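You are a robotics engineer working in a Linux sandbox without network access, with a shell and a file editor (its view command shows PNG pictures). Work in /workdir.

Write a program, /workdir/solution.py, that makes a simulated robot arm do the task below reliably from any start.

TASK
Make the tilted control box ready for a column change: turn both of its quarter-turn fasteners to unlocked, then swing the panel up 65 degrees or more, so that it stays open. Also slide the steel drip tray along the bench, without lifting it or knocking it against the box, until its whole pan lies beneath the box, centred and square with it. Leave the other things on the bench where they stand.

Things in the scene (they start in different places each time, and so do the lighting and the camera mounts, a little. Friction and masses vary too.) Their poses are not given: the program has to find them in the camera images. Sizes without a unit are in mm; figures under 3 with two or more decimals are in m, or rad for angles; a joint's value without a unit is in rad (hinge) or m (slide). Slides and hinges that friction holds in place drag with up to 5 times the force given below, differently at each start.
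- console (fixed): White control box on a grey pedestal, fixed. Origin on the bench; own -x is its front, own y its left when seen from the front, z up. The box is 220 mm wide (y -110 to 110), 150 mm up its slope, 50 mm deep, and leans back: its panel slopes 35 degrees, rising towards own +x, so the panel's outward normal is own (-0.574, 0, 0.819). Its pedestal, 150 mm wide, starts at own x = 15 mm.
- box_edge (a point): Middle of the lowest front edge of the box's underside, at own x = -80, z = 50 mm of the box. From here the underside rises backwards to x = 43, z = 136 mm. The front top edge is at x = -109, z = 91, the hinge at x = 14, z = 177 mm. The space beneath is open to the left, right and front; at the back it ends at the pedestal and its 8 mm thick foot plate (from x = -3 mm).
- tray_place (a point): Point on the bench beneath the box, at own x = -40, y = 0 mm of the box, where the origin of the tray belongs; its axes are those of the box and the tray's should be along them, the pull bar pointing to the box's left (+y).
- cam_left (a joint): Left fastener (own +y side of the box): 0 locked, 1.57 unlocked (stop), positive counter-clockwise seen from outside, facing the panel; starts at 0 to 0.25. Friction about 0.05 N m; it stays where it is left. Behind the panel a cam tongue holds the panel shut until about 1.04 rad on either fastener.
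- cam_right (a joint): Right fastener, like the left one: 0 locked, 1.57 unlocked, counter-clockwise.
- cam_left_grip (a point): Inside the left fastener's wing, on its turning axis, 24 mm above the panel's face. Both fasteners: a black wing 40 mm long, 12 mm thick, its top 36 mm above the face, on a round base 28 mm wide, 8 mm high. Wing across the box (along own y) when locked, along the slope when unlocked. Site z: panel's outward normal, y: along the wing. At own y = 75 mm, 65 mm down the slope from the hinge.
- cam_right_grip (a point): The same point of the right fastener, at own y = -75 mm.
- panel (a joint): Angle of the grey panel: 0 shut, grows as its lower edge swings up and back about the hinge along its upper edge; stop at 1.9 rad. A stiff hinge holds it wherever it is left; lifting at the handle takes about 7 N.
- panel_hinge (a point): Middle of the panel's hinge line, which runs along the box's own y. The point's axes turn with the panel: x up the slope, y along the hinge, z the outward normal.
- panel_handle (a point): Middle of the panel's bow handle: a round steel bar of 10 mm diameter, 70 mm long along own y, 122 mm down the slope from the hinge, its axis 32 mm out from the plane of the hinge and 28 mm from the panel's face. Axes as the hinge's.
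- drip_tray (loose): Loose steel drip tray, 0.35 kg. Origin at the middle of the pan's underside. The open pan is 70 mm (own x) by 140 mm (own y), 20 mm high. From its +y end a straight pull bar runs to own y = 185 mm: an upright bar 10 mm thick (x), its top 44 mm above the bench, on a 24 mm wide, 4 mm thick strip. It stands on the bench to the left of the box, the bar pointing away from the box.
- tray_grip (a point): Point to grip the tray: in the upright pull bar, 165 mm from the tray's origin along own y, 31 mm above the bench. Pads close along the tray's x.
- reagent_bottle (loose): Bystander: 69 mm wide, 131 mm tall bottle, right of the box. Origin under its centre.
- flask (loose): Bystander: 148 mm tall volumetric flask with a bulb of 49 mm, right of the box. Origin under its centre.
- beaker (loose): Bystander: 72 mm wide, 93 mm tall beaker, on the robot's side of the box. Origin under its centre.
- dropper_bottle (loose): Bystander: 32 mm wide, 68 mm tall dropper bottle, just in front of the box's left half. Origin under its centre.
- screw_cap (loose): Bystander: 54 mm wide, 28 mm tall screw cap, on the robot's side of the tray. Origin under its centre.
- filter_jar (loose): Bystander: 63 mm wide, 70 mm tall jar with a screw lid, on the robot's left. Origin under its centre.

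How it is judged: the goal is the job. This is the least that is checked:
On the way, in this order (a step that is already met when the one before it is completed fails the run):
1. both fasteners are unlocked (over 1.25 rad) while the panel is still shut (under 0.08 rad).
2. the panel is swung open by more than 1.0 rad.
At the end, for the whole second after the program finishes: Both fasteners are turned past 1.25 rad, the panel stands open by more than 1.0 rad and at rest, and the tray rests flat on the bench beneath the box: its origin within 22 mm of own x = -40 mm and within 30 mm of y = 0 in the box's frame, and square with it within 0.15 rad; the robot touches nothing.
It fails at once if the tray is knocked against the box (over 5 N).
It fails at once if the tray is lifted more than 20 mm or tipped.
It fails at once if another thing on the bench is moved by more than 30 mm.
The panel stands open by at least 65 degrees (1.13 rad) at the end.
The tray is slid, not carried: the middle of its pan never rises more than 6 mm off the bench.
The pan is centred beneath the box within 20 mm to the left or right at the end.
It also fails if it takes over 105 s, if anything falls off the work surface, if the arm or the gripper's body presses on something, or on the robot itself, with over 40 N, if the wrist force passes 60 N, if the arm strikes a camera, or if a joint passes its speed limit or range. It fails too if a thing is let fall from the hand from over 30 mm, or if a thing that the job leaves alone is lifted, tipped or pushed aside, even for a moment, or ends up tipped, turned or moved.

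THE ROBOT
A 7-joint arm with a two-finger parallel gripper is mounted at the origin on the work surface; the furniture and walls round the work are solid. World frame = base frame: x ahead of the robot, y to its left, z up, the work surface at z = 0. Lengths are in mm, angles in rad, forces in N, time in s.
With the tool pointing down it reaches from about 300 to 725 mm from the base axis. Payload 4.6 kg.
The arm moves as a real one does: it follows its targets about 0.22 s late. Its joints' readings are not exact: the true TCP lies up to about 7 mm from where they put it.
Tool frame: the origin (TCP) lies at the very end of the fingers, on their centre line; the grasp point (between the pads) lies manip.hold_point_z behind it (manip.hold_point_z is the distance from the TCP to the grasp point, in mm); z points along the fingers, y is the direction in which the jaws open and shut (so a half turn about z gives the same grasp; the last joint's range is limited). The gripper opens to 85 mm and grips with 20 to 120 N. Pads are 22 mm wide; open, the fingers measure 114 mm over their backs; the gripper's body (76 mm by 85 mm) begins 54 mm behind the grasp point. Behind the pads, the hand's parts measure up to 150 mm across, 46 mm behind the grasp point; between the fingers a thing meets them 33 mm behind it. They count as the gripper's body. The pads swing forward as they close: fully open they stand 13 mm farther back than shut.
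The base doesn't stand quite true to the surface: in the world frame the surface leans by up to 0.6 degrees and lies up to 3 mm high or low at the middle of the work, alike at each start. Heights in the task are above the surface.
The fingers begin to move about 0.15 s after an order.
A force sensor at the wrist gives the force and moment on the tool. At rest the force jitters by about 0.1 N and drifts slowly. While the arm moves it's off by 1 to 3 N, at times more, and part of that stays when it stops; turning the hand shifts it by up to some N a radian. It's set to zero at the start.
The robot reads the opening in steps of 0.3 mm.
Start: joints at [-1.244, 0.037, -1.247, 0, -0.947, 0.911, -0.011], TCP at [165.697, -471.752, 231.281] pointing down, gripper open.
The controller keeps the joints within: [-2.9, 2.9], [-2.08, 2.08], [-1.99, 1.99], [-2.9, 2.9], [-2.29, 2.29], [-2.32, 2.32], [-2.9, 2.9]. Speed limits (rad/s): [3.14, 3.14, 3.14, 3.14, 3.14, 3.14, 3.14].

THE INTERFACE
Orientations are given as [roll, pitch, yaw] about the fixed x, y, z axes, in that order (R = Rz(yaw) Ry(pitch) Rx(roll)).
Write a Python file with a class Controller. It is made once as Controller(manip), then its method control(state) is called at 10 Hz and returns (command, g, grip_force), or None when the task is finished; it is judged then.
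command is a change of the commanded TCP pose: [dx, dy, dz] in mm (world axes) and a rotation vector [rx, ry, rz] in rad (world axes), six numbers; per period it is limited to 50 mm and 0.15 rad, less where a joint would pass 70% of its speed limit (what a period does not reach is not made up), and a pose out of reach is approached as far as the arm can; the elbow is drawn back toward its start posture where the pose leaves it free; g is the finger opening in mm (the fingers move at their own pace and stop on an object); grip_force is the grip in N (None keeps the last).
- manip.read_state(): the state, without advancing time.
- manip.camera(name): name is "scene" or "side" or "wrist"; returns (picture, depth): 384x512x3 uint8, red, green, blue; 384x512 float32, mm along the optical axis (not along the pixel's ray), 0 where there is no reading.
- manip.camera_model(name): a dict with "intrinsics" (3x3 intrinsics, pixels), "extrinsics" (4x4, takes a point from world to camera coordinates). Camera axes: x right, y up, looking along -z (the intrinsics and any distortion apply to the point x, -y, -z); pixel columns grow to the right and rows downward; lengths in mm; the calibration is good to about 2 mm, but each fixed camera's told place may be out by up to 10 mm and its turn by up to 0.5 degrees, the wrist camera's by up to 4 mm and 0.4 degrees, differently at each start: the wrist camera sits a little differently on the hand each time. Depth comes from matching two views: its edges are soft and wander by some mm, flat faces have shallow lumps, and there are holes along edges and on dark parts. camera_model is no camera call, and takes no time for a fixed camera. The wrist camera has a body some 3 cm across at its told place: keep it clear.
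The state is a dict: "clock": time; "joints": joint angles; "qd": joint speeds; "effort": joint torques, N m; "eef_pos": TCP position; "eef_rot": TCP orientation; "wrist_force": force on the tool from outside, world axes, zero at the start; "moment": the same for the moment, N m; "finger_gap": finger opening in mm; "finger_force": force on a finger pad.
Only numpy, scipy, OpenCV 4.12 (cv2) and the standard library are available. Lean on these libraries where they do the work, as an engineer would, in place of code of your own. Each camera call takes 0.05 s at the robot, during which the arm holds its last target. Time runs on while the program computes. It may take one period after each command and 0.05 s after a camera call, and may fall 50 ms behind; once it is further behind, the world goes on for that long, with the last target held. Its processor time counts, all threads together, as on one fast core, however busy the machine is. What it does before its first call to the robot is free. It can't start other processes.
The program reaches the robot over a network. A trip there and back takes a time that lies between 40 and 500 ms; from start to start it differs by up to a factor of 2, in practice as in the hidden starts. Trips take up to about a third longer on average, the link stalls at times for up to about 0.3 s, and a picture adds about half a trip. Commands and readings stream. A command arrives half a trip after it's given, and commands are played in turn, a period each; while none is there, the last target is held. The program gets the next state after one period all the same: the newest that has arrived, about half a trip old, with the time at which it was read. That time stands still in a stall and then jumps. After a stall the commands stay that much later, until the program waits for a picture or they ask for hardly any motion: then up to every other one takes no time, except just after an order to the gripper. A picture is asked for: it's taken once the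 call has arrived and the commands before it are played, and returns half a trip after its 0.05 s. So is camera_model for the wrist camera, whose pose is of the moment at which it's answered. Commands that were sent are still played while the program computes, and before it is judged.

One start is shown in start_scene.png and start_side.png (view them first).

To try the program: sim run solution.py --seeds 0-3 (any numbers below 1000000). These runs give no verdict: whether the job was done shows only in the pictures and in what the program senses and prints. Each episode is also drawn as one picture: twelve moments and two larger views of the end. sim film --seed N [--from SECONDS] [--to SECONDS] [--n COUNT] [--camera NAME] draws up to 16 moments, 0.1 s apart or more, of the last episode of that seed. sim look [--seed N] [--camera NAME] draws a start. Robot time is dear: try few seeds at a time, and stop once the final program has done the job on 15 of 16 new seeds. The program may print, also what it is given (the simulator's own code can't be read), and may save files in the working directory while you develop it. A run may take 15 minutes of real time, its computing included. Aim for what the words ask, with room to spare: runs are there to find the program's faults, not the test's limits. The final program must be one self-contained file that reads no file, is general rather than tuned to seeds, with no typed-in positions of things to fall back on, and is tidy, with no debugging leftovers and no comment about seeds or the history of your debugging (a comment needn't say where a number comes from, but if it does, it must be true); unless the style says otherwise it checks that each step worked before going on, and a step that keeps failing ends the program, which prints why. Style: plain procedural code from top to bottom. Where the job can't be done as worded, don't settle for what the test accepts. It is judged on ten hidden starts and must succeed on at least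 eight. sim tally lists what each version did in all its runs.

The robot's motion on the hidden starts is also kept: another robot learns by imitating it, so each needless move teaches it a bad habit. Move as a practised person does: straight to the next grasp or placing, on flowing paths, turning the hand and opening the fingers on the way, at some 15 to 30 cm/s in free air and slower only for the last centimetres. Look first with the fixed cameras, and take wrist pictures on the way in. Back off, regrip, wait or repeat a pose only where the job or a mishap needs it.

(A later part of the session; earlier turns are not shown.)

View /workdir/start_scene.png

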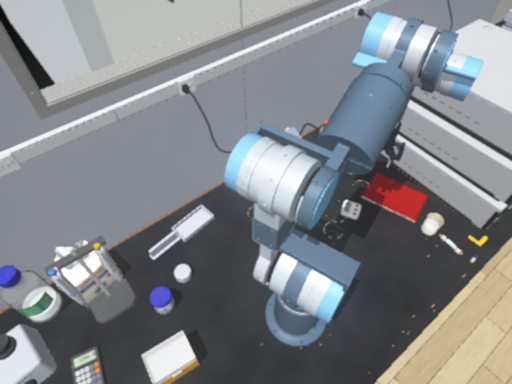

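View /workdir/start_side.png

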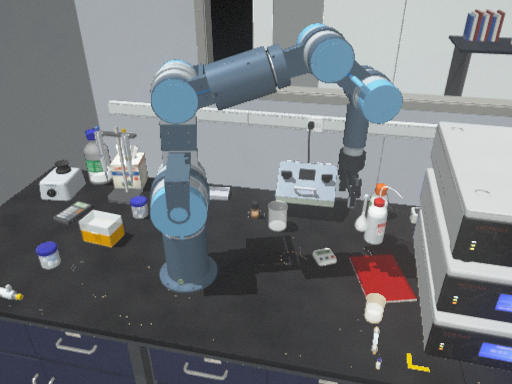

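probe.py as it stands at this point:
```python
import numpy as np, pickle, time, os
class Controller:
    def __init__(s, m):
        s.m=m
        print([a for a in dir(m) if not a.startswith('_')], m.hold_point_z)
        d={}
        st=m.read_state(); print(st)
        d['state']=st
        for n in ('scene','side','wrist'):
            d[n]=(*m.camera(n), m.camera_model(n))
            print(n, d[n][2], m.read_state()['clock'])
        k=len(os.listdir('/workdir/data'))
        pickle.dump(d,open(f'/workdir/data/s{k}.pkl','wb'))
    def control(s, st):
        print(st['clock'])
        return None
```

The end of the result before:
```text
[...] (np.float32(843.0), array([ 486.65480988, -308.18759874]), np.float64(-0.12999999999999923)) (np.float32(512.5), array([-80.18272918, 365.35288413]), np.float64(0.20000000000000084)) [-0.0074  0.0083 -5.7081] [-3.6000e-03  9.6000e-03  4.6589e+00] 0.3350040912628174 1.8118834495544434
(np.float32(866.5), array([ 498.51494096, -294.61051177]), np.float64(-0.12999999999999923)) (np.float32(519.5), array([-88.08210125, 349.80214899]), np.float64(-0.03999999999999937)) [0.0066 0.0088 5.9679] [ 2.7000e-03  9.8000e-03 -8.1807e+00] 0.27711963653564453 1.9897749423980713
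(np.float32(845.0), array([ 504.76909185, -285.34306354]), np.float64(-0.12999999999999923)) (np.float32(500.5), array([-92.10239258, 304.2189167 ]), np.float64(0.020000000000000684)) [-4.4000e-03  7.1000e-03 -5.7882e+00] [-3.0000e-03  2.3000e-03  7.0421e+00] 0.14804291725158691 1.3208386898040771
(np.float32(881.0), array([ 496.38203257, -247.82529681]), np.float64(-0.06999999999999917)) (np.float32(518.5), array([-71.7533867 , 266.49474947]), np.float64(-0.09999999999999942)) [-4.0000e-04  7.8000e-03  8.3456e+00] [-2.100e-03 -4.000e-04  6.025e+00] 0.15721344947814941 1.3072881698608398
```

```bash
cd /workdir; cat lib1.py > probe.py; cat >> probe.py <<'E'
import pickle,os
from scipy.spatial.transform import Slerp
def hand(yaw,tilt,spin): return Rot.from_euler('ZYZX'[:3],[yaw,-tilt,spin])*Rot.from_euler('x',np.pi)
class Controller:
    def __init__(s,m):
        s.m=m; s.g=s.run(); s.log=[]; s.gap=85
    def move(s,p,R,v=220,w=1.0):
        T=max(np.linalg.norm(p-s.p)/v,(R*s.R.inv()).magnitude()/w)+.4
        n=int(T*10)+1; p0,R0=s.p,s.R; rv=(R*R0.inv()).as_rotvec()
        for i in range(1,n+1):
            u=i/n; u=u*u*(3-2*u)
            pn=p0+(p-p0)*u; Rn=Rot.from_rotvec(rv*u)*R0
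            c=np.r_[pn-s.p,(Rn*s.R.inv()).as_rotvec()]; s.p,s.R=pn,Rn
            yield c,s.gap,20
    def wait(s,n):
        for i in range(n): yield np.zeros(6),s.gap,20
    def run(s):
        m=s.m; d={}; st=s.st; s.p=st['eef_pos']; s.R=Rot.from_euler('xyz',st['eef_rot'])
        for n in('side','scene','wrist'): d[n]=(*m.camera(n),m.camera_model(n))
        d['state']=st
        p,g,c=fixed(d['side']); b=coarse_box(p)
        p,g,c2=fixed(d['scene']); tr=coarse_tray(p,g,b)
        d['box']=b; d['tray']=tr; d['views']=[]
        B=lambda v: np.r_[b[1]+rot2(b[2])@v[:2],v[2]]
        N=np.array([-.574,0,.819]); U=np.array([.819,0,.574]); H=np.array([14,0,177.])
        tg=np.r_[tr[1]+rot2(tr[2])@[0,165],0]
        poses=[(B(H-65*U+[0,-60,0]+170*N),hand(b[2],SLOPE,-np.pi/2)),(B(H-65*U+[0,-75,0]+110*N),hand(b[2],SLOPE,-np.pi/2)),
          (B(H-65*U+[0,0,0]+110*N),hand(b[2],SLOPE,0)),(B(H-122*U+[0,0,0]+110*N),hand(b[2],SLOPE,np.pi/2)),
          (B(np.array([-60,0,290.])),hand(b[2],-.3,np.pi/2)),
          (B(tg+[0,-40,200]),hand(b[2]+tr[2],0,np.pi/2)),(B(tg+[0,0,120]),hand(b[2]+tr[2],0,np.pi/2))]
        for p,R in poses:
            yield from s.move(p,R); yield from s.wait(5)
            d['views'].append((*m.camera('wrist'),m.camera_model('wrist'),m.read_state()))
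            st=m.read_state(); print(st['clock'],(st['eef_pos']-p).round(1),st['joints'].round(2),st['wrist_force'].round(1))
        d['log']=s.log
        pickle.dump(d,open(f'/workdir/data/w{len([f for f in os.listdir("/workdir/data") if f[0]=="w"])}.pkl','wb'))
    def control(s,st):
        s.st=st; c=next(s.g,None); s.log.append((st,s.p,s.R.as_quat())); return c
E
sim run probe.py --seeds 0-2; ls pics; cat > v3.py <<'E'
import pickle,cv2,numpy as np
for k in range(3):
    d=pickle.load(open(f'data/w{k}.pkl','rb')); r=[]
    for i in (0,1,2,5,6):
        rgb,dep,m,st=d['views'][i]
        dc=cv2.applyColorMap(np.clip((dep-130),0,255).astype(np.uint8),cv2.COLORMAP_TURBO); dc[dep==0]=0
        r.append(np.hstack([rgb[...,::-1],dc]))
    r.append(r[0]*0)
    cv2.imwrite(f'pics/w{k}.png',np.hstack([np.vstack(r[:3]),np.vstack(r[3:])]))
E
python3 v3.py
```

View /workdir/pics/w0.png

View /workdir/pics/w2.png

```text
seed 0: ran (20.92 s, 0.41 s of it while the program computed)
  peaks (forces smoothed over 0.04 s; joint_speed as a share of its limit): {'wrist_N': 0.51, 'joint_speed': 0.45}
  printed:
    3.9083 [-0.  -0.2  0.2] [-1.38 -0.51 -1.76  0.57 -1.09  0.55  0.47] [ 1.8 -0.7  1.1]
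    5.6 [ 0.  -0.2  0.3] [-1.29 -0.42 -1.81  0.55 -1.01  0.47  0.47] [ 1.7 -1.1  1.4]
    8.5833 [ 0.  -0.2  0.3] [-1.18 -0.63 -1.94  0.51 -1.09  0.4  -0.97] [-3.4 -1.6 -2.1]
    11.5917 [ 0.  -0.2  0.3] [-1.37 -0.64 -1.98  0.57 -1.37  0.19 -2.71] [-3.  -8.  -1.1]
    13.95 [ 0.1 -0.2  0.2] [-0.52  0.53 -0.62 -0.14 -0.87  1.4  -2.  ] [-4.  -7.9  0.6]
    17.65 [ 0.1 -0.2 -0. ] [ 0.39 -0.03 -1.36  0.   -1.    0.81 -1.25] [-2.9 -8.8 -0.2]
    19.5417 [ 0.4 -0.1  0.3] [ 0.46  0.05 -1.46  0.   -0.92  0.7  -1.18] [-2.9 -8.7  0.2]
seed 1: ran (19.39 s, 0.58 s of it while the program computed)
  peaks (forces smoothed over 0.04 s; joint_speed as a share of its limit): {'wrist_N': 0.5, 'joint_speed': 0.41}
  printed:
    3.7 [-0.1 -0.1  0.2] [-1.34 -0.42 -1.7   0.61 -1.09  0.63  0.29] [-2.2 -0.6  0.1]
    5.225 [ 0.  -0.3  0.4] [-1.25 -0.34 -1.75  0.59 -1.02  0.55  0.29] [-2.2 -0.5  0.3]
    8.0417 [ 0.  -0.1  0.1] [-1.2  -0.58 -1.91  0.58 -1.11  0.5  -1.2 ] [-0.8  3.1  1.4]
    10.875 [3.9 1.1 2.6] [-1.34 -0.63 -1.99  0.6  -1.2   0.45 -2.9 ] [-4.1  5.3 -0.9]
    13.1083 [4.2 0.9 3.1] [-0.39  0.42 -0.74 -0.17 -0.86  1.38 -2.12] [-2.3  5.5  0.4]
    16.275 [4.  1.  2.6] [ 0.31  0.02 -1.32  0.   -0.95  0.85 -1.23] [-2.7  5.2  0.2]
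    18.0417 [4.  1.  2.7] [ 0.39  0.07 -1.44  0.   -0.9   0.73 -1.16] [-2.7  5.4  0.1]
seed 2: ran (20.82 s, 0.94 s of it while the program computed)
  peaks (forces smoothed over 0.04 s; joint_speed as a share of its limit): {'wrist_N': 0.5, 'joint_speed': 0.46}
  printed:
    4.225 [-0.1 -0.2  0.2] [-1.35 -0.51 -1.76  0.57 -1.09  0.55  0.47] [-0.6 -0.4  0.4]
    5.8167 [ 0.  -0.2  0.4] [-1.26 -0.42 -1.81  0.55 -1.01  0.46  0.47] [-0.8 -0.3  0.5]
    8.725 [ 0.  -0.2  0.3] [-1.15 -0.63 -1.94  0.51 -1.09  0.4  -0.97] [-0.4  1.   0.3]
    11.6417 [ 0.  -0.2  0.3] [-1.34 -0.64 -1.98  0.57 -1.37  0.19 -2.71] [-1.7  1.7 -0.3]
    13.95 [ 0.1 -0.3  0.2] [-0.49  0.53 -0.62 -0.14 -0.87  1.4  -2.  ] [-1.5  1.3 -0. ]
    17.5583 [ 0.1 -0.2 -0. ] [ 0.35  0.09 -1.26  0.   -0.94  0.86 -1.02] [-1.5  1.3  0.2]
    19.45 [ 0.3 -0.1  0.3] [ 0.42  0.17 -1.35  0.   -0.87  0.75 -0.95] [-1.4  1.4  0.3]
seed 0 drawn, picture: /workdir/pics/film_9_0.png
seed 1 drawn, picture: /workdir/pics/film_9_1.png
seed 2 drawn, picture: /workdir/pics/film_9_2.png
3 run
a.png
b.png
film_9_0.png
film_9_1.png
film_9_2.png
```

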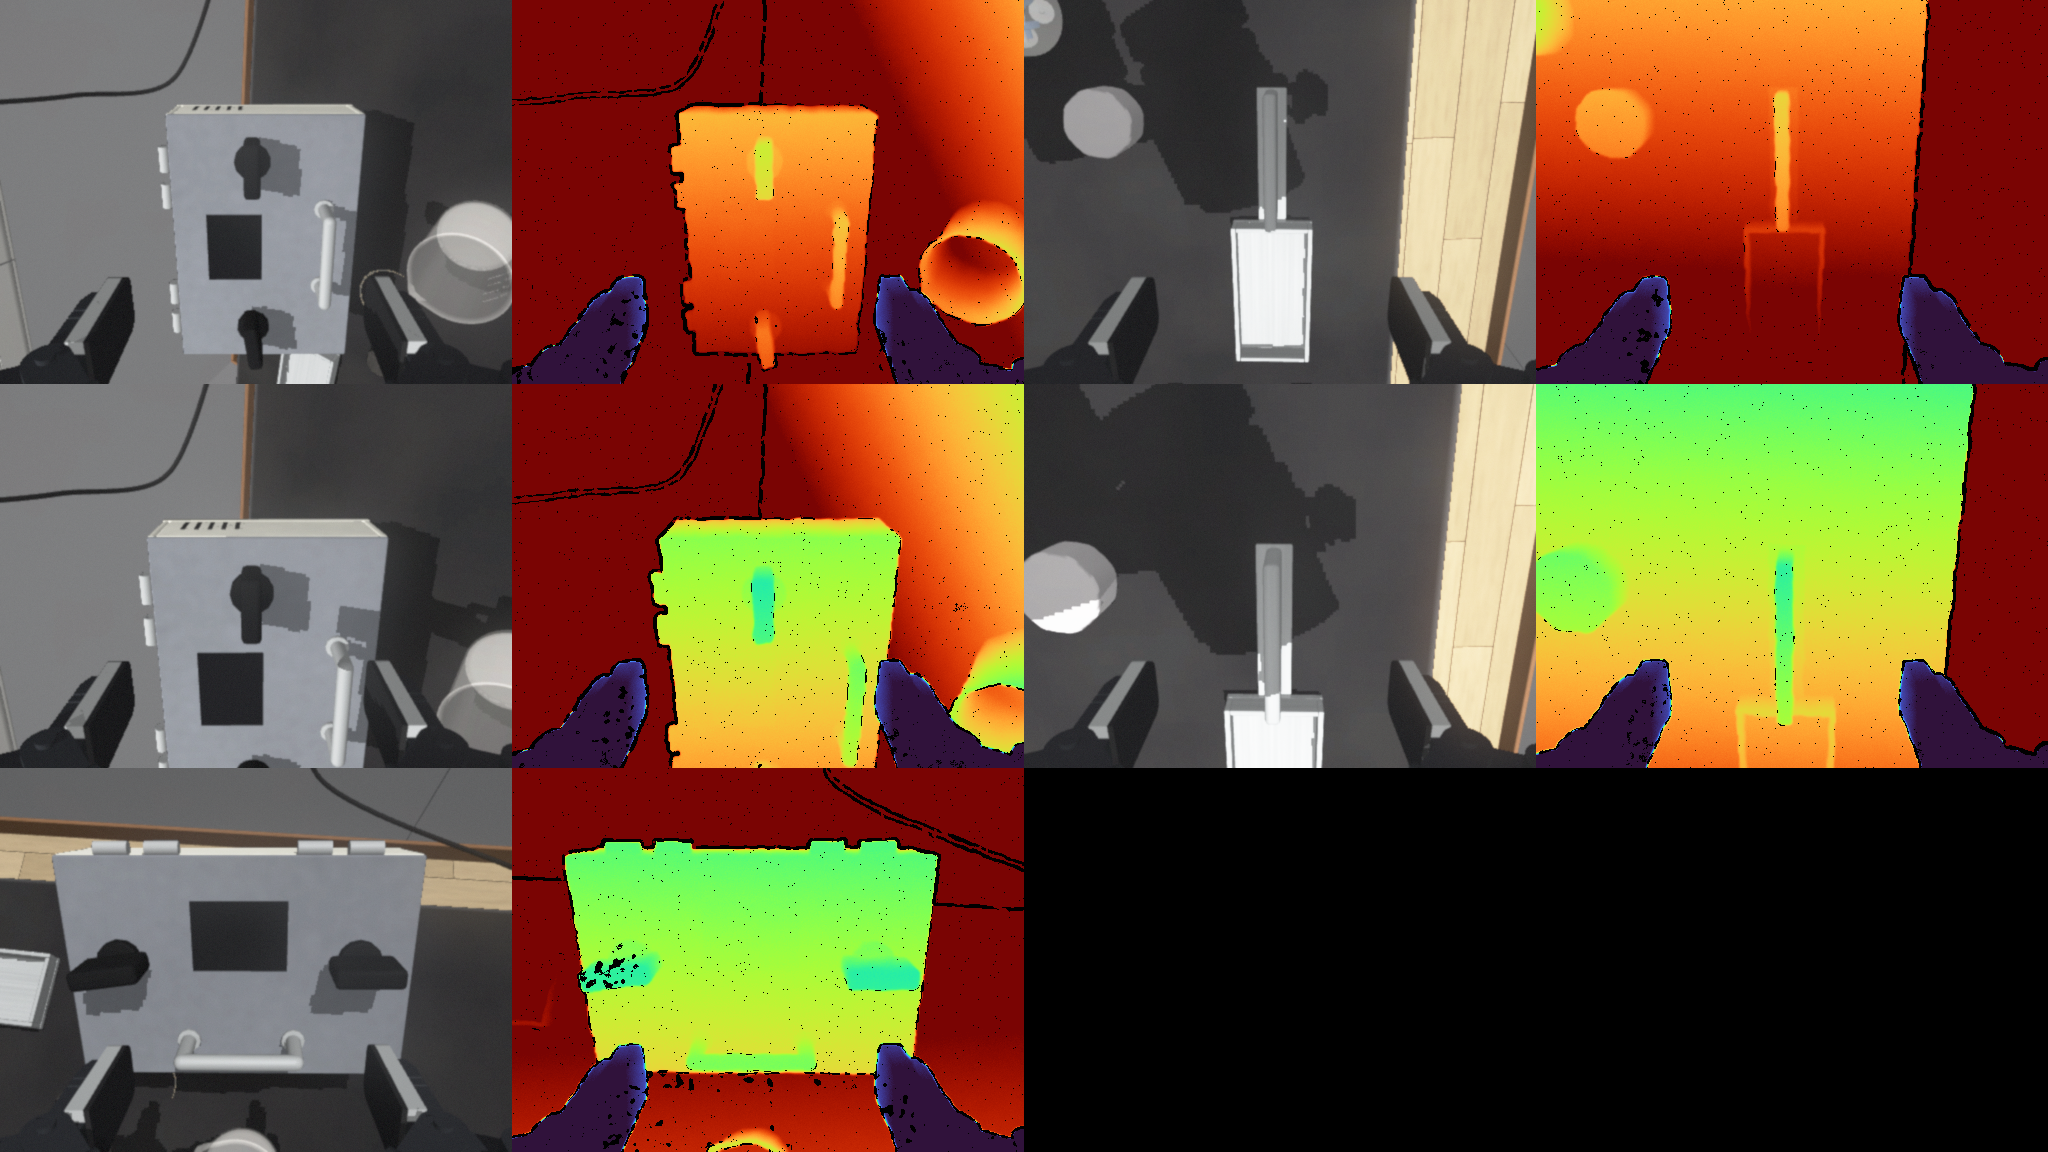

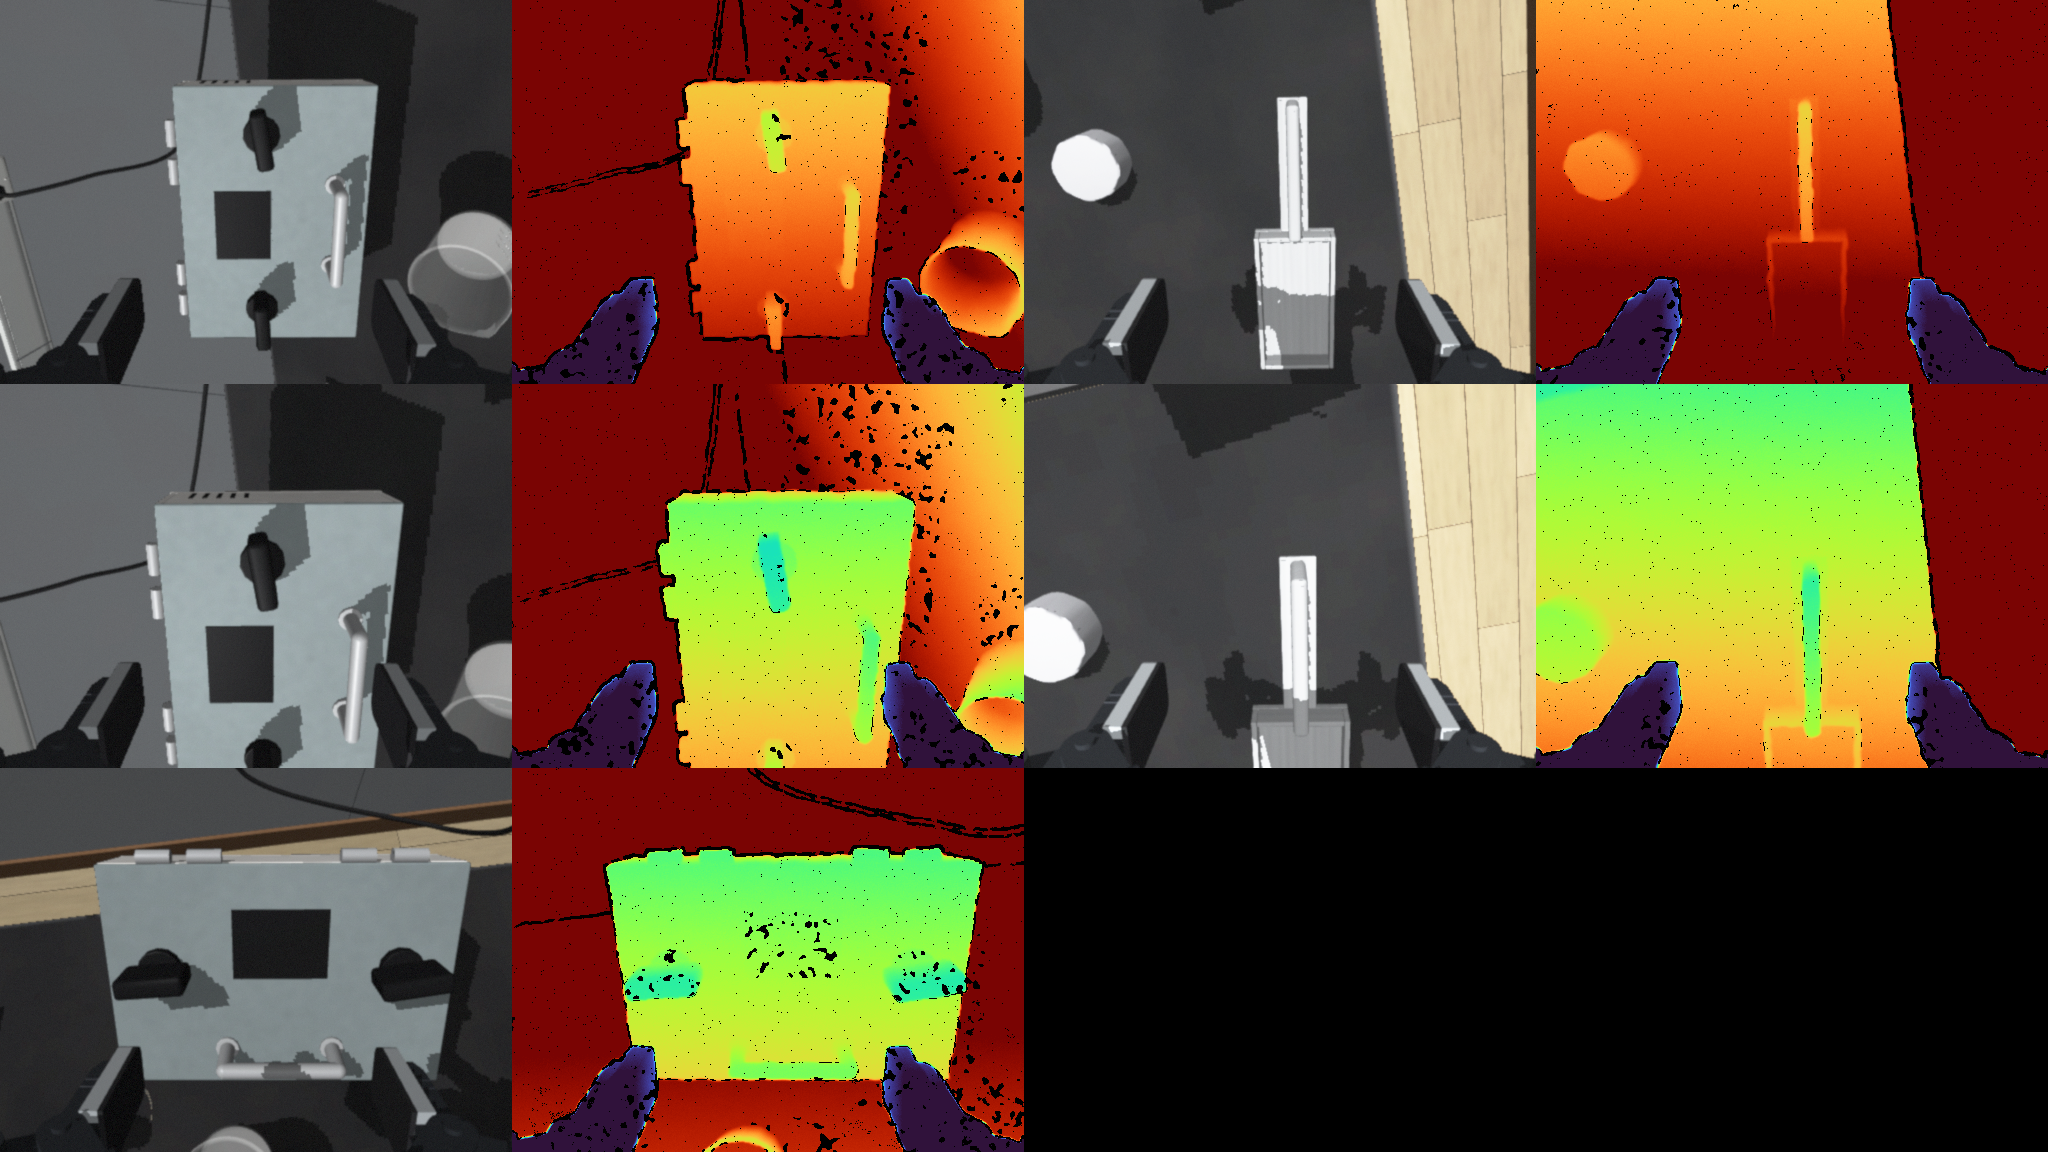

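View /workdir/pics/film_9_1.png

```bash
cd /workdir; cat > kin.py <<'E'
import pickle,numpy as np
from scipy.spatial.transform import Rotation as Rot
from scipy.optimize import least_squares
L=sum([pickle.load(open(f'data/w{k}.pkl','rb'))['log'] for k in range(3)],[])
Q=np.array([l[0]['joints'] for l in L]);P=np.array([l[0]['eef_pos'] for l in L]);R=Rot.from_euler('xyz',[l[0]['eef_rot'] for l in L])
def fr(x):
    W=x[:21].reshape(7,3); W=W/np.linalg.norm(W,axis=1)[:,None]; r=Rot.identity(len(Q)); rs=[]
    for i in range(7): r=r*Rot.from_rotvec(Q[:,i,None]*W[i]); rs.append(r)
    return W,rs,r*Rot.from_rotvec(x[21:])
best=None; rng=np.random.default_rng(0)
for t in range(30):
    x=np.r_[np.array([[0,0,1],[0,1,0],[0,1,0],[0,0,1],[0,1,0],[0,1,0],[0,0,1]]).ravel()*np.r_[1,1,1,np.repeat(rng.choice([-1,1],6),3)]+rng.normal(0,.2 if t<15 else .8,21),rng.normal(0,1,3)]
    s=least_squares(lambda x:np.r_[(fr(x)[2].inv()*R).as_rotvec()[::4].ravel(),np.linalg.norm(x[:21].reshape(7,3),axis=1)-1],x,max_nfev=40)
    if best is None or s.cost<best.cost: best=s
    if s.cost<1e-7: break
W,rs,_=fr(best.x); print(best.cost,W.round(3),best.x[21:])
A=np.concatenate([np.tile(np.eye(3),(len(Q),1,1))]+[r.as_matrix() for r in rs],2).reshape(-1,24)
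c=np.linalg.lstsq(A,P.ravel(),rcond=1e-5)[0]; print(c.reshape(8,3).round(1),np.abs(A@c-P.ravel()).max())
pickle.dump((W,best.x[21:],c.reshape(8,3)),open('kin.pkl','wb'))
for l in L[:40]: print(round(l[0]['clock'],2),l[0]['eef_pos'].round(1),l[1].round(1),l[0]['wrist_force'].round(1))
E
python3 kin.py
```

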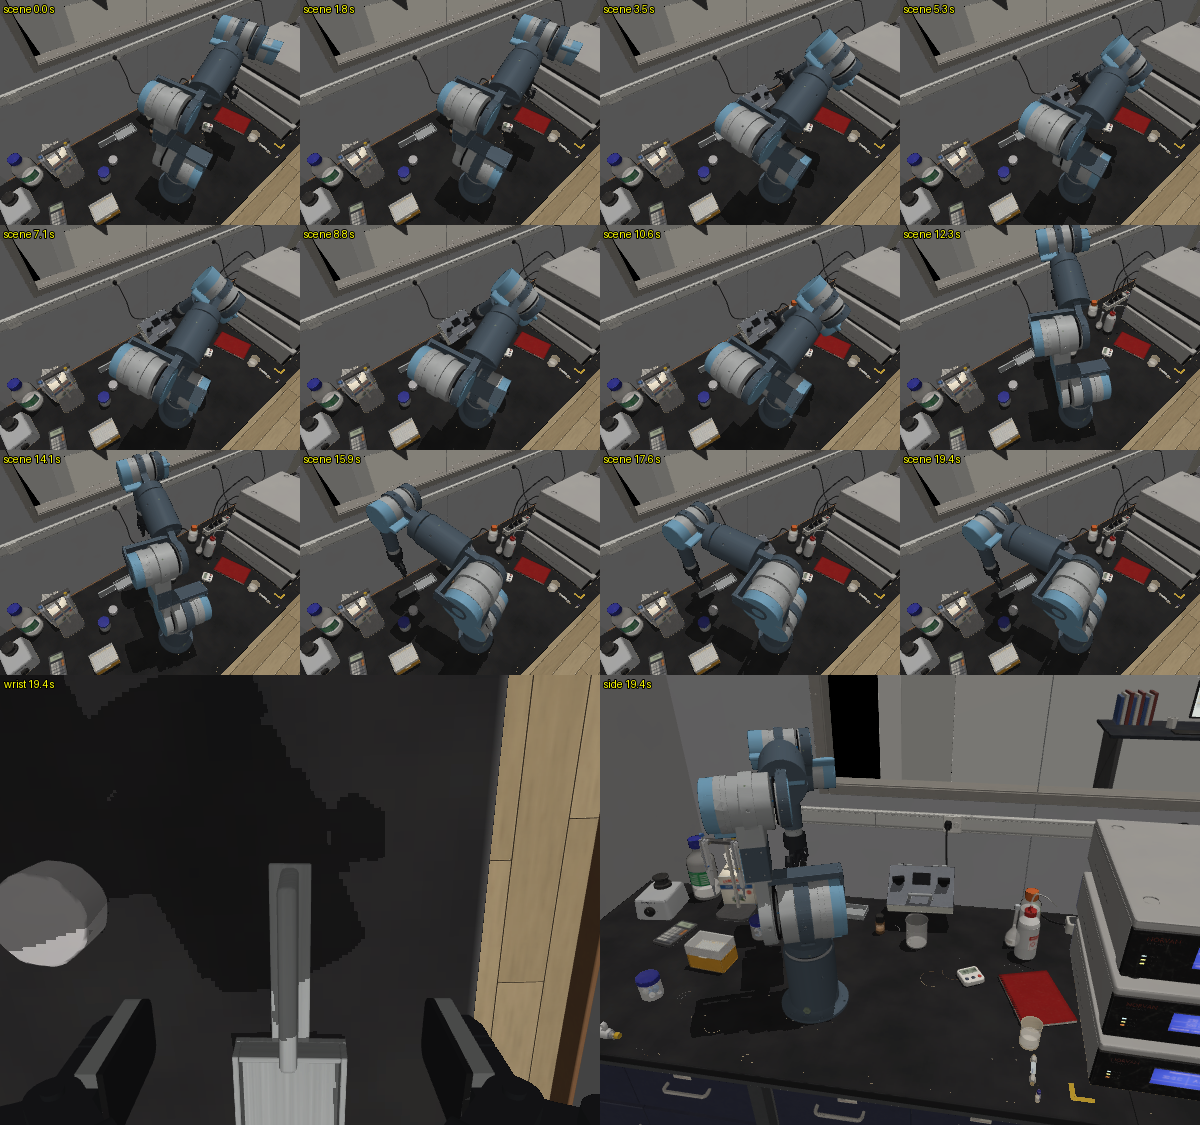

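```text
4.976609059037052e-23 [[ 0. -0.  1.]
 [ 0.  1.  0.]
 [-0. -1.  0.]
 [-0.  0.  1.]
 [-0. -1.  0.]
 [ 0.  1. -0.]
 [-0.  0.  1.]] [-3.10719574e-13  1.67946494e-12  3.14162655e+00]
[[ -0.    0.  147.6]
 [ -0.    4.3 147.6]
 [ -0.    4.3 277.4]
 [ -0.    4.3 197.9]
 [  0.   -2.4 197.9]
 [ -0.   -2.4 139.3]
 [  0.   -2.4 183.9]
 [ -0.    0.  183.9]] 3.456079866737127e-11
0.0 [ 165.7 -471.6  231. ] [ 167.9 -469.8  231.6] [0. 0. 0.]
1.37 [ 165.7 -471.6  231. ] [ 174.3 -464.8  233.1] [-0.2 -0.1  0.1]
1.47 [ 165.7 -471.6  231. ] [ 184.2 -457.   235.4] [0.1 0.2 0.1]
1.57 [ 166.2 -471.4  231.4] [ 197.1 -447.   238.5] [-0.1  0.  -0.3]
1.66 [ 168.4 -470.1  232. ] [ 212.3 -435.1  242.1] [-0.3  0.2 -0.5]
1.77 [ 174.1 -465.4  233.3] [ 229.4 -421.8  246.2] [-0.8  0.   0.1]
1.87 [ 182.8 -458.5  235.2] [ 247.5 -407.5  250.5] [-0.8  0.1  1.7]
1.97 [ 194.3 -449.5  237.8] [ 266.3 -392.9  255. ] [-0.7  0.6  0.4]
2.07 [ 208.3 -438.6  241. ] [ 285.1 -378.2  259.4] [-0.9  0.1  0.1]
2.16 [ 222.9 -427.2  244.4] [ 303.3 -364.   263.8] [ 0.1  0.3 -0.4]
2.27 [ 241.7 -412.5  248.8] [ 320.3 -350.7  267.8] [ 0.  -0.4  0.9]
2.36 [ 258.4 -399.5  252.7] [ 335.5 -338.8  271.4] [-1.1 -0.2  0.8]
2.47 [ 278.4 -383.9  257.5] [ 348.4 -328.7  274.5] [-1.1 -0.9  0.2]
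2.57 [ 296.5 -369.7  262. ] [ 358.3 -320.9  276.9] [-1.4  0.1 -0.6]
2.66 [ 312.3 -357.4  265.8] [ 364.7 -315.9  278.4] [-1.3 -0.3  1.5]
2.76 [ 328.1 -345.   269.8] [ 367.  -314.2  278.9] [-2.3 -0.6  1.7]
2.87 [ 342.8 -333.5  273.5] [ 367.  -314.2  278.9] [-1.7  0.5  0.1]
2.97 [ 353.4 -325.2  276.2] [ 367.  -314.2  278.9] [-2.4 -0.2  0.3]
3.06 [ 360.1 -319.9  277.8] [ 367.  -314.2  278.9] [-1.9 -0.7 -0.2]
3.17 [ 364.2 -316.6  278.6] [ 367.  -314.2  278.9] [-2.2 -0.4  0.2]
3.27 [ 365.7 -315.5  278.9] [ 367.  -314.2  278.9] [-2.1 -0.4 -0.1]
3.36 [ 366.3 -315.   279. ] [ 368.9 -314.9  276.2] [-2.6 -0.4 -0. ]
3.77 [ 366.9 -314.3  279.1] [ 374.  -316.6  269.2] [-2.2 -0.5  0.3]
3.9 [ 366.9 -314.3  279.1] [ 380.9 -319.   259.6] [-2.4 -0.4  0.2]
4.0 [ 367.7 -314.5  278.4] [ 388.5 -321.6  249.1] [-2.6 -0.2  0.2]
4.09 [ 370.3 -315.4  275.8] [ 395.5 -324.   239.5] [-2.2 -0.2  0.1]
4.18 [ 373.5 -316.6  271. ] [ 400.5 -325.7  232.5] [-2.5 -0.5  0.6]
4.3 [ 379.7 -318.9  261.9] [ 402.5 -326.4  229.8] [-1.9 -0.3  0.3]
4.39 [ 385.7 -321.   253.5] [ 402.5 -326.4  229.8] [-2.3 -0.5  1.2]
4.5 [ 392.6 -323.3  243.9] [ 402.5 -326.4  229.8] [-1.9 -0.   0.7]
4.6 [ 397.5 -324.9  237. ] [ 402.5 -326.4  229.8] [-1.4 -0.7  0.3]
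4.7 [ 400.3 -325.8  233. ] [ 402.5 -326.4  229.8] [-1.9 -0.9 -0.3]
4.8 [ 401.6 -326.2  231.3] [ 402.5 -326.4  229.8] [-2.  -0.2  0.3]
4.89 [ 402.2 -326.4  230.7] [ 402.5 -325.8  229.8] [-2.1 -0.2  0.2]
5.32 [ 402.5 -326.7  230.1] [ 402.3 -324.3  229.8] [-2.1 -0.5  0.6]
5.42 [ 402.5 -326.7  230.1] [ 402.1 -321.8  229.8] [-2.2 -0.5  0.2]
5.52 [ 402.5 -326.5  229.9] [ 401.9 -318.6  229.8] [-2.1 -0.6  0.6]
5.62 [ 402.5 -325.9  229.7] [ 401.6 -314.7  229.8] [-2.3 -0.2  0.2]
5.72 [ 402.5 -324.9  230. ] [ 401.2 -310.2  229.8] [-2.2 -0.5  0.1]
5.83 [ 402.3 -322.6  230. ] [ 400.8 -305.3  229.8] [-2.1 -0.6  0.3]
```

```bash
cd /workdir; cat > ik.py <<'E'
import pickle,numpy as np
from scipy.spatial.transform import Rotation as Rot
W,r0,C=pickle.load(open('kin.pkl','rb'))
q0=np.array([-1.244, 0.037, -1.247, 0, -0.947, 0.911, -0.011]); lim=np.array([2.9,2.08,1.99,2.9,2.29,2.32,2.9])
def fk(q):
    r=np.eye(3); p=C[0].copy()
    for i in range(7): r=r@Rot.from_rotvec(q[i]*W[i]).as_matrix(); p=p+r@C[i+1]
    return p,Rot.from_matrix(r)*Rot.from_rotvec(r0)
def ik(p,R,q=None):
    q=q0.copy() if q is None else q.copy()
    for it in range(80):
        a,b=fk(q); e=np.r_[(p-a)/1000,(R*b.inv()).as_rotvec()]; J=np.zeros((6,7))
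        for i in range(7):
            c,d=fk(q+1e-5*np.eye(7)[i]); J[:,i]=np.r_[(c-a)/1000,(d*b.inv()).as_rotvec()]/1e-5
        Jp=J.T@np.linalg.inv(J@J.T+1e-5*np.eye(6)); dq=Jp@e+.3*(np.eye(7)-Jp@J)@(q0-q)
        q+=dq*min(1,.2/np.abs(dq).max())
        if np.abs(dq).max()<2e-3: break
    return q,np.linalg.norm(e)
def hand(yaw,tilt,spin): return Rot.from_euler('ZYZ',[yaw,-tilt,spin])*Rot.from_euler('x',np.pi)
if __name__=='__main__':
  N=np.array([-.574,0,.819]); U=np.array([.819,0,.574]); H=np.array([14,0,177.]); d=np.radians
  for bx,by,yaw in [(493,-244,.08),(480,-235,.15),(480,-320,.15),(480,-235,-.15),(515,-325,-.15)]:
    B=lambda v: np.array([bx,by,0])+Rot.from_euler('z',yaw).apply(v)
    print(bx,by,yaw)
    def hp(th,back=0):
        r=Rot.from_euler('y',d(th)); return H+r.apply(-122*U+(20+back)*N)
    for n,p,t,s in [('view',H-65*U+[0,-60,0]+170*N,35,-90),('R',H-65*U+[0,-75,0]+15*N,35,-90),('Lup',H-65*U+[0,75,0]+55*N,35,-90),('L',H-65*U+[0,75,0]+15*N,35,0),
       ('h35',hp(0),35,90),('h35up',hp(0,35),35,90),('h20',hp(0),20,90),('h20up',hp(0,35),20,90),('h20-',hp(0,35),20,-90),('o-10',hp(75),-10,90),('o-10up',hp(75,40),-10,90),('o-25up',hp(75,40),-25,90),('tray',np.array([-47,170,15]),0,90)]:
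        q,e=ik(B(p),hand(yaw,d(t),d(s))); print('  ',n,q.round(2),round(e,3))
E
python3 ik.py
```

```text
493 -244 0.08
   view [-1.36 -0.43 -1.7   0.61 -1.1   0.64  0.28] 0.0
   R [-1.12 -0.24 -1.84  0.58 -0.92  0.42  0.29] 0.0
   Lup [-1.01 -0.75 -2.09  0.54 -1.21  0.29  0.52] 0.0
   L [-0.92 -0.72 -2.17  0.51 -1.06  0.3  -1.02] 0.0
   h35 [-1.17 -0.63 -2.2   0.59 -0.9   0.49 -2.88] 0.0
   h35up [-1.24 -0.68 -2.16  0.59 -0.96  0.54 -2.89] 0.0
   h20 [-0.87 -0.39 -1.9   0.28 -0.97  0.46 -2.53] 0.0
   h20up [-0.92 -0.45 -1.88  0.29 -1.01  0.51 -2.56] 0.0
   h20- [-0.92 -0.43 -1.85  0.29 -1.06  0.46  0.58] 0.001
   o-10 [-0.45  0.21 -1.01 -0.1  -0.9   1.18 -2.15] 0.0
   o-10up [-0.43  0.29 -0.86 -0.1  -0.83  1.3  -2.13] 0.0
   o-25up [-0.35  0.57 -0.64 -0.24 -0.66  1.67 -2.13] 0.0
   tray [-0.19 -0.06 -1.8  -0.   -0.9   0.5  -1.84] 0.0
480 -235 0.15
   view [-1.39 -0.38 -1.67  0.63 -1.1   0.68  0.19] 0.0
   R [-1.14 -0.22 -1.83  0.6  -0.93  0.45  0.21] 0.0
   Lup [-1.1  -0.75 -2.09  0.58 -1.24  0.34  0.39] 0.0
   L [-1.   -0.74 -2.18  0.56 -1.1   0.35 -1.15] 0.0
   h35 [-1.23 -0.6  -2.18  0.6  -0.92  0.53 -2.99] 0.0
   h35up [-1.3  -0.63 -2.14  0.61 -0.97  0.58 -3.  ] 0.0
   h20 [-0.91 -0.4  -1.91  0.31 -0.98  0.49 -2.64] 0.0
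   h20up [-0.97 -0.45 -1.88  0.31 -1.03  0.53 -2.67] 0.0
   h20- [-0.97 -0.43 -1.85  0.31 -1.08  0.48  0.47] 0.001
   o-10 [-0.45  0.16 -1.06 -0.11 -0.92  1.14 -2.21] 0.0
   o-10up [-0.42  0.24 -0.92 -0.11 -0.87  1.26 -2.19] 0.0
   o-25up [-0.32  0.5  -0.72 -0.26 -0.71  1.6  -2.18] 0.0
   tray [-0.19 -0.14 -1.87 -0.   -0.94  0.47 -1.91] 0.0
480 -320 0.15
   view [-1.41 -0.13 -1.47  0.62 -0.98  0.77  0.14] 0.0
   R [-1.21  0.02 -1.61  0.61 -0.84  0.56  0.14] 0.0
   Lup [-1.21 -0.5  -1.95  0.6  -1.1   0.45  0.24] 0.0
   L [-1.13 -0.48 -2.02  0.59 -0.98  0.45 -1.32] 0.0
   h35 [-1.29 -0.27 -1.94  0.61 -0.86  0.56 -3.09] 0.0
   h35up [-1.35 -0.31 -1.91  0.61 -0.91  0.6  -3.1 ] 0.0
   h20 [-1.03 -0.17 -1.73  0.32 -0.91  0.54 -2.77] 0.0
   h20up [-1.08 -0.21 -1.7   0.33 -0.95  0.59 -2.79] 0.0
   h20- [-1.08 -0.2  -1.68  0.33 -0.97  0.57  0.35] 0.0
   o-10 [-0.58  0.29 -0.93 -0.13 -0.83  1.22 -2.35] 0.0
   o-10up [-0.55  0.37 -0.79 -0.13 -0.76  1.35 -2.33] 0.0
   o-25up [-0.45  0.62 -0.59 -0.32 -0.58  1.69 -2.33] 0.0
   tray [-0.38 -0.07 -1.81 -0.   -0.9   0.5  -2.11] 0.0
480 -235 -0.15
   view [-1.38 -0.74 -1.88  0.58 -1.23  0.51  0.52] 0.0
   R [-1.09 -0.52 -2.04  0.51 -1.01  0.26  0.56] 0.0
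   Lup [-0.7  -0.9  -2.15  0.31 -1.25  0.11  1.04] 0.0
   L [-0.64 -0.86 -2.22  0.29 -1.12  0.12 -0.5 ] 0.0
   h35 [-1.07 -0.97 -2.37  0.48 -1.03  0.33 -2.49] 0.0
   h35up [-1.16 -1.03 -2.33  0.51 -1.11  0.39 -2.52] 0.0
   h20 [-0.75 -0.58 -2.02  0.2  -1.03  0.37 -2.17] 0.0
   h20up [-0.79 -0.64 -1.99  0.21 -1.09  0.41 -2.2 ] 0.0
   h20- [-0.8  -0.62 -1.97  0.21 -1.14  0.37  0.94] 0.0
   o-10 [-0.45  0.16 -1.05 -0.06 -0.94  1.16 -1.9 ] 0.0
   o-10up [-0.44  0.26 -0.9  -0.06 -0.88  1.28 -1.89] 0.0
   o-25up [-0.39  0.55 -0.64 -0.14 -0.71  1.66 -1.89] 0.0
   tray [-0.14  0.01 -1.74 -0.   -0.87  0.53 -1.56] 0.0
515 -325 -0.15
   view [-1.31 -0.43 -1.71  0.55 -1.03  0.55  0.5 ] 0.0
   R [-1.1  -0.19 -1.8   0.53 -0.84  0.36  0.5 ] 0.0
   Lup [-0.87 -0.61 -2.02  0.41 -1.05  0.23  0.82] 0.0
   L [-0.81 -0.55 -2.07  0.39 -0.92  0.23 -0.73] 0.0
   h35 [-1.09 -0.55 -2.15  0.52 -0.81  0.39 -2.62] 0.0
   h35up [-1.15 -0.62 -2.13  0.52 -0.87  0.43 -2.62] 0.0
   h20 [-0.85 -0.27 -1.81  0.23 -0.89  0.44 -2.3 ] 0.0
   h20up [-0.89 -0.33 -1.79  0.24 -0.94  0.48 -2.32] 0.0
   h20- [-0.89 -0.32 -1.78  0.24 -0.97  0.45  0.82] 0.001
   o-10 [-0.56  0.4  -0.81 -0.08 -0.78  1.31 -2.02] 0.0
   o-10up [-0.55  0.51 -0.65 -0.08 -0.68  1.47 -2.01] 0.0
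   o-25up [-0.49  0.87 -0.3  -0.21 -0.36  2.01 -2.03] 0.0
   tray [-0.31  0.18 -1.57 -0.   -0.8   0.59 -1.73] 0.0
```

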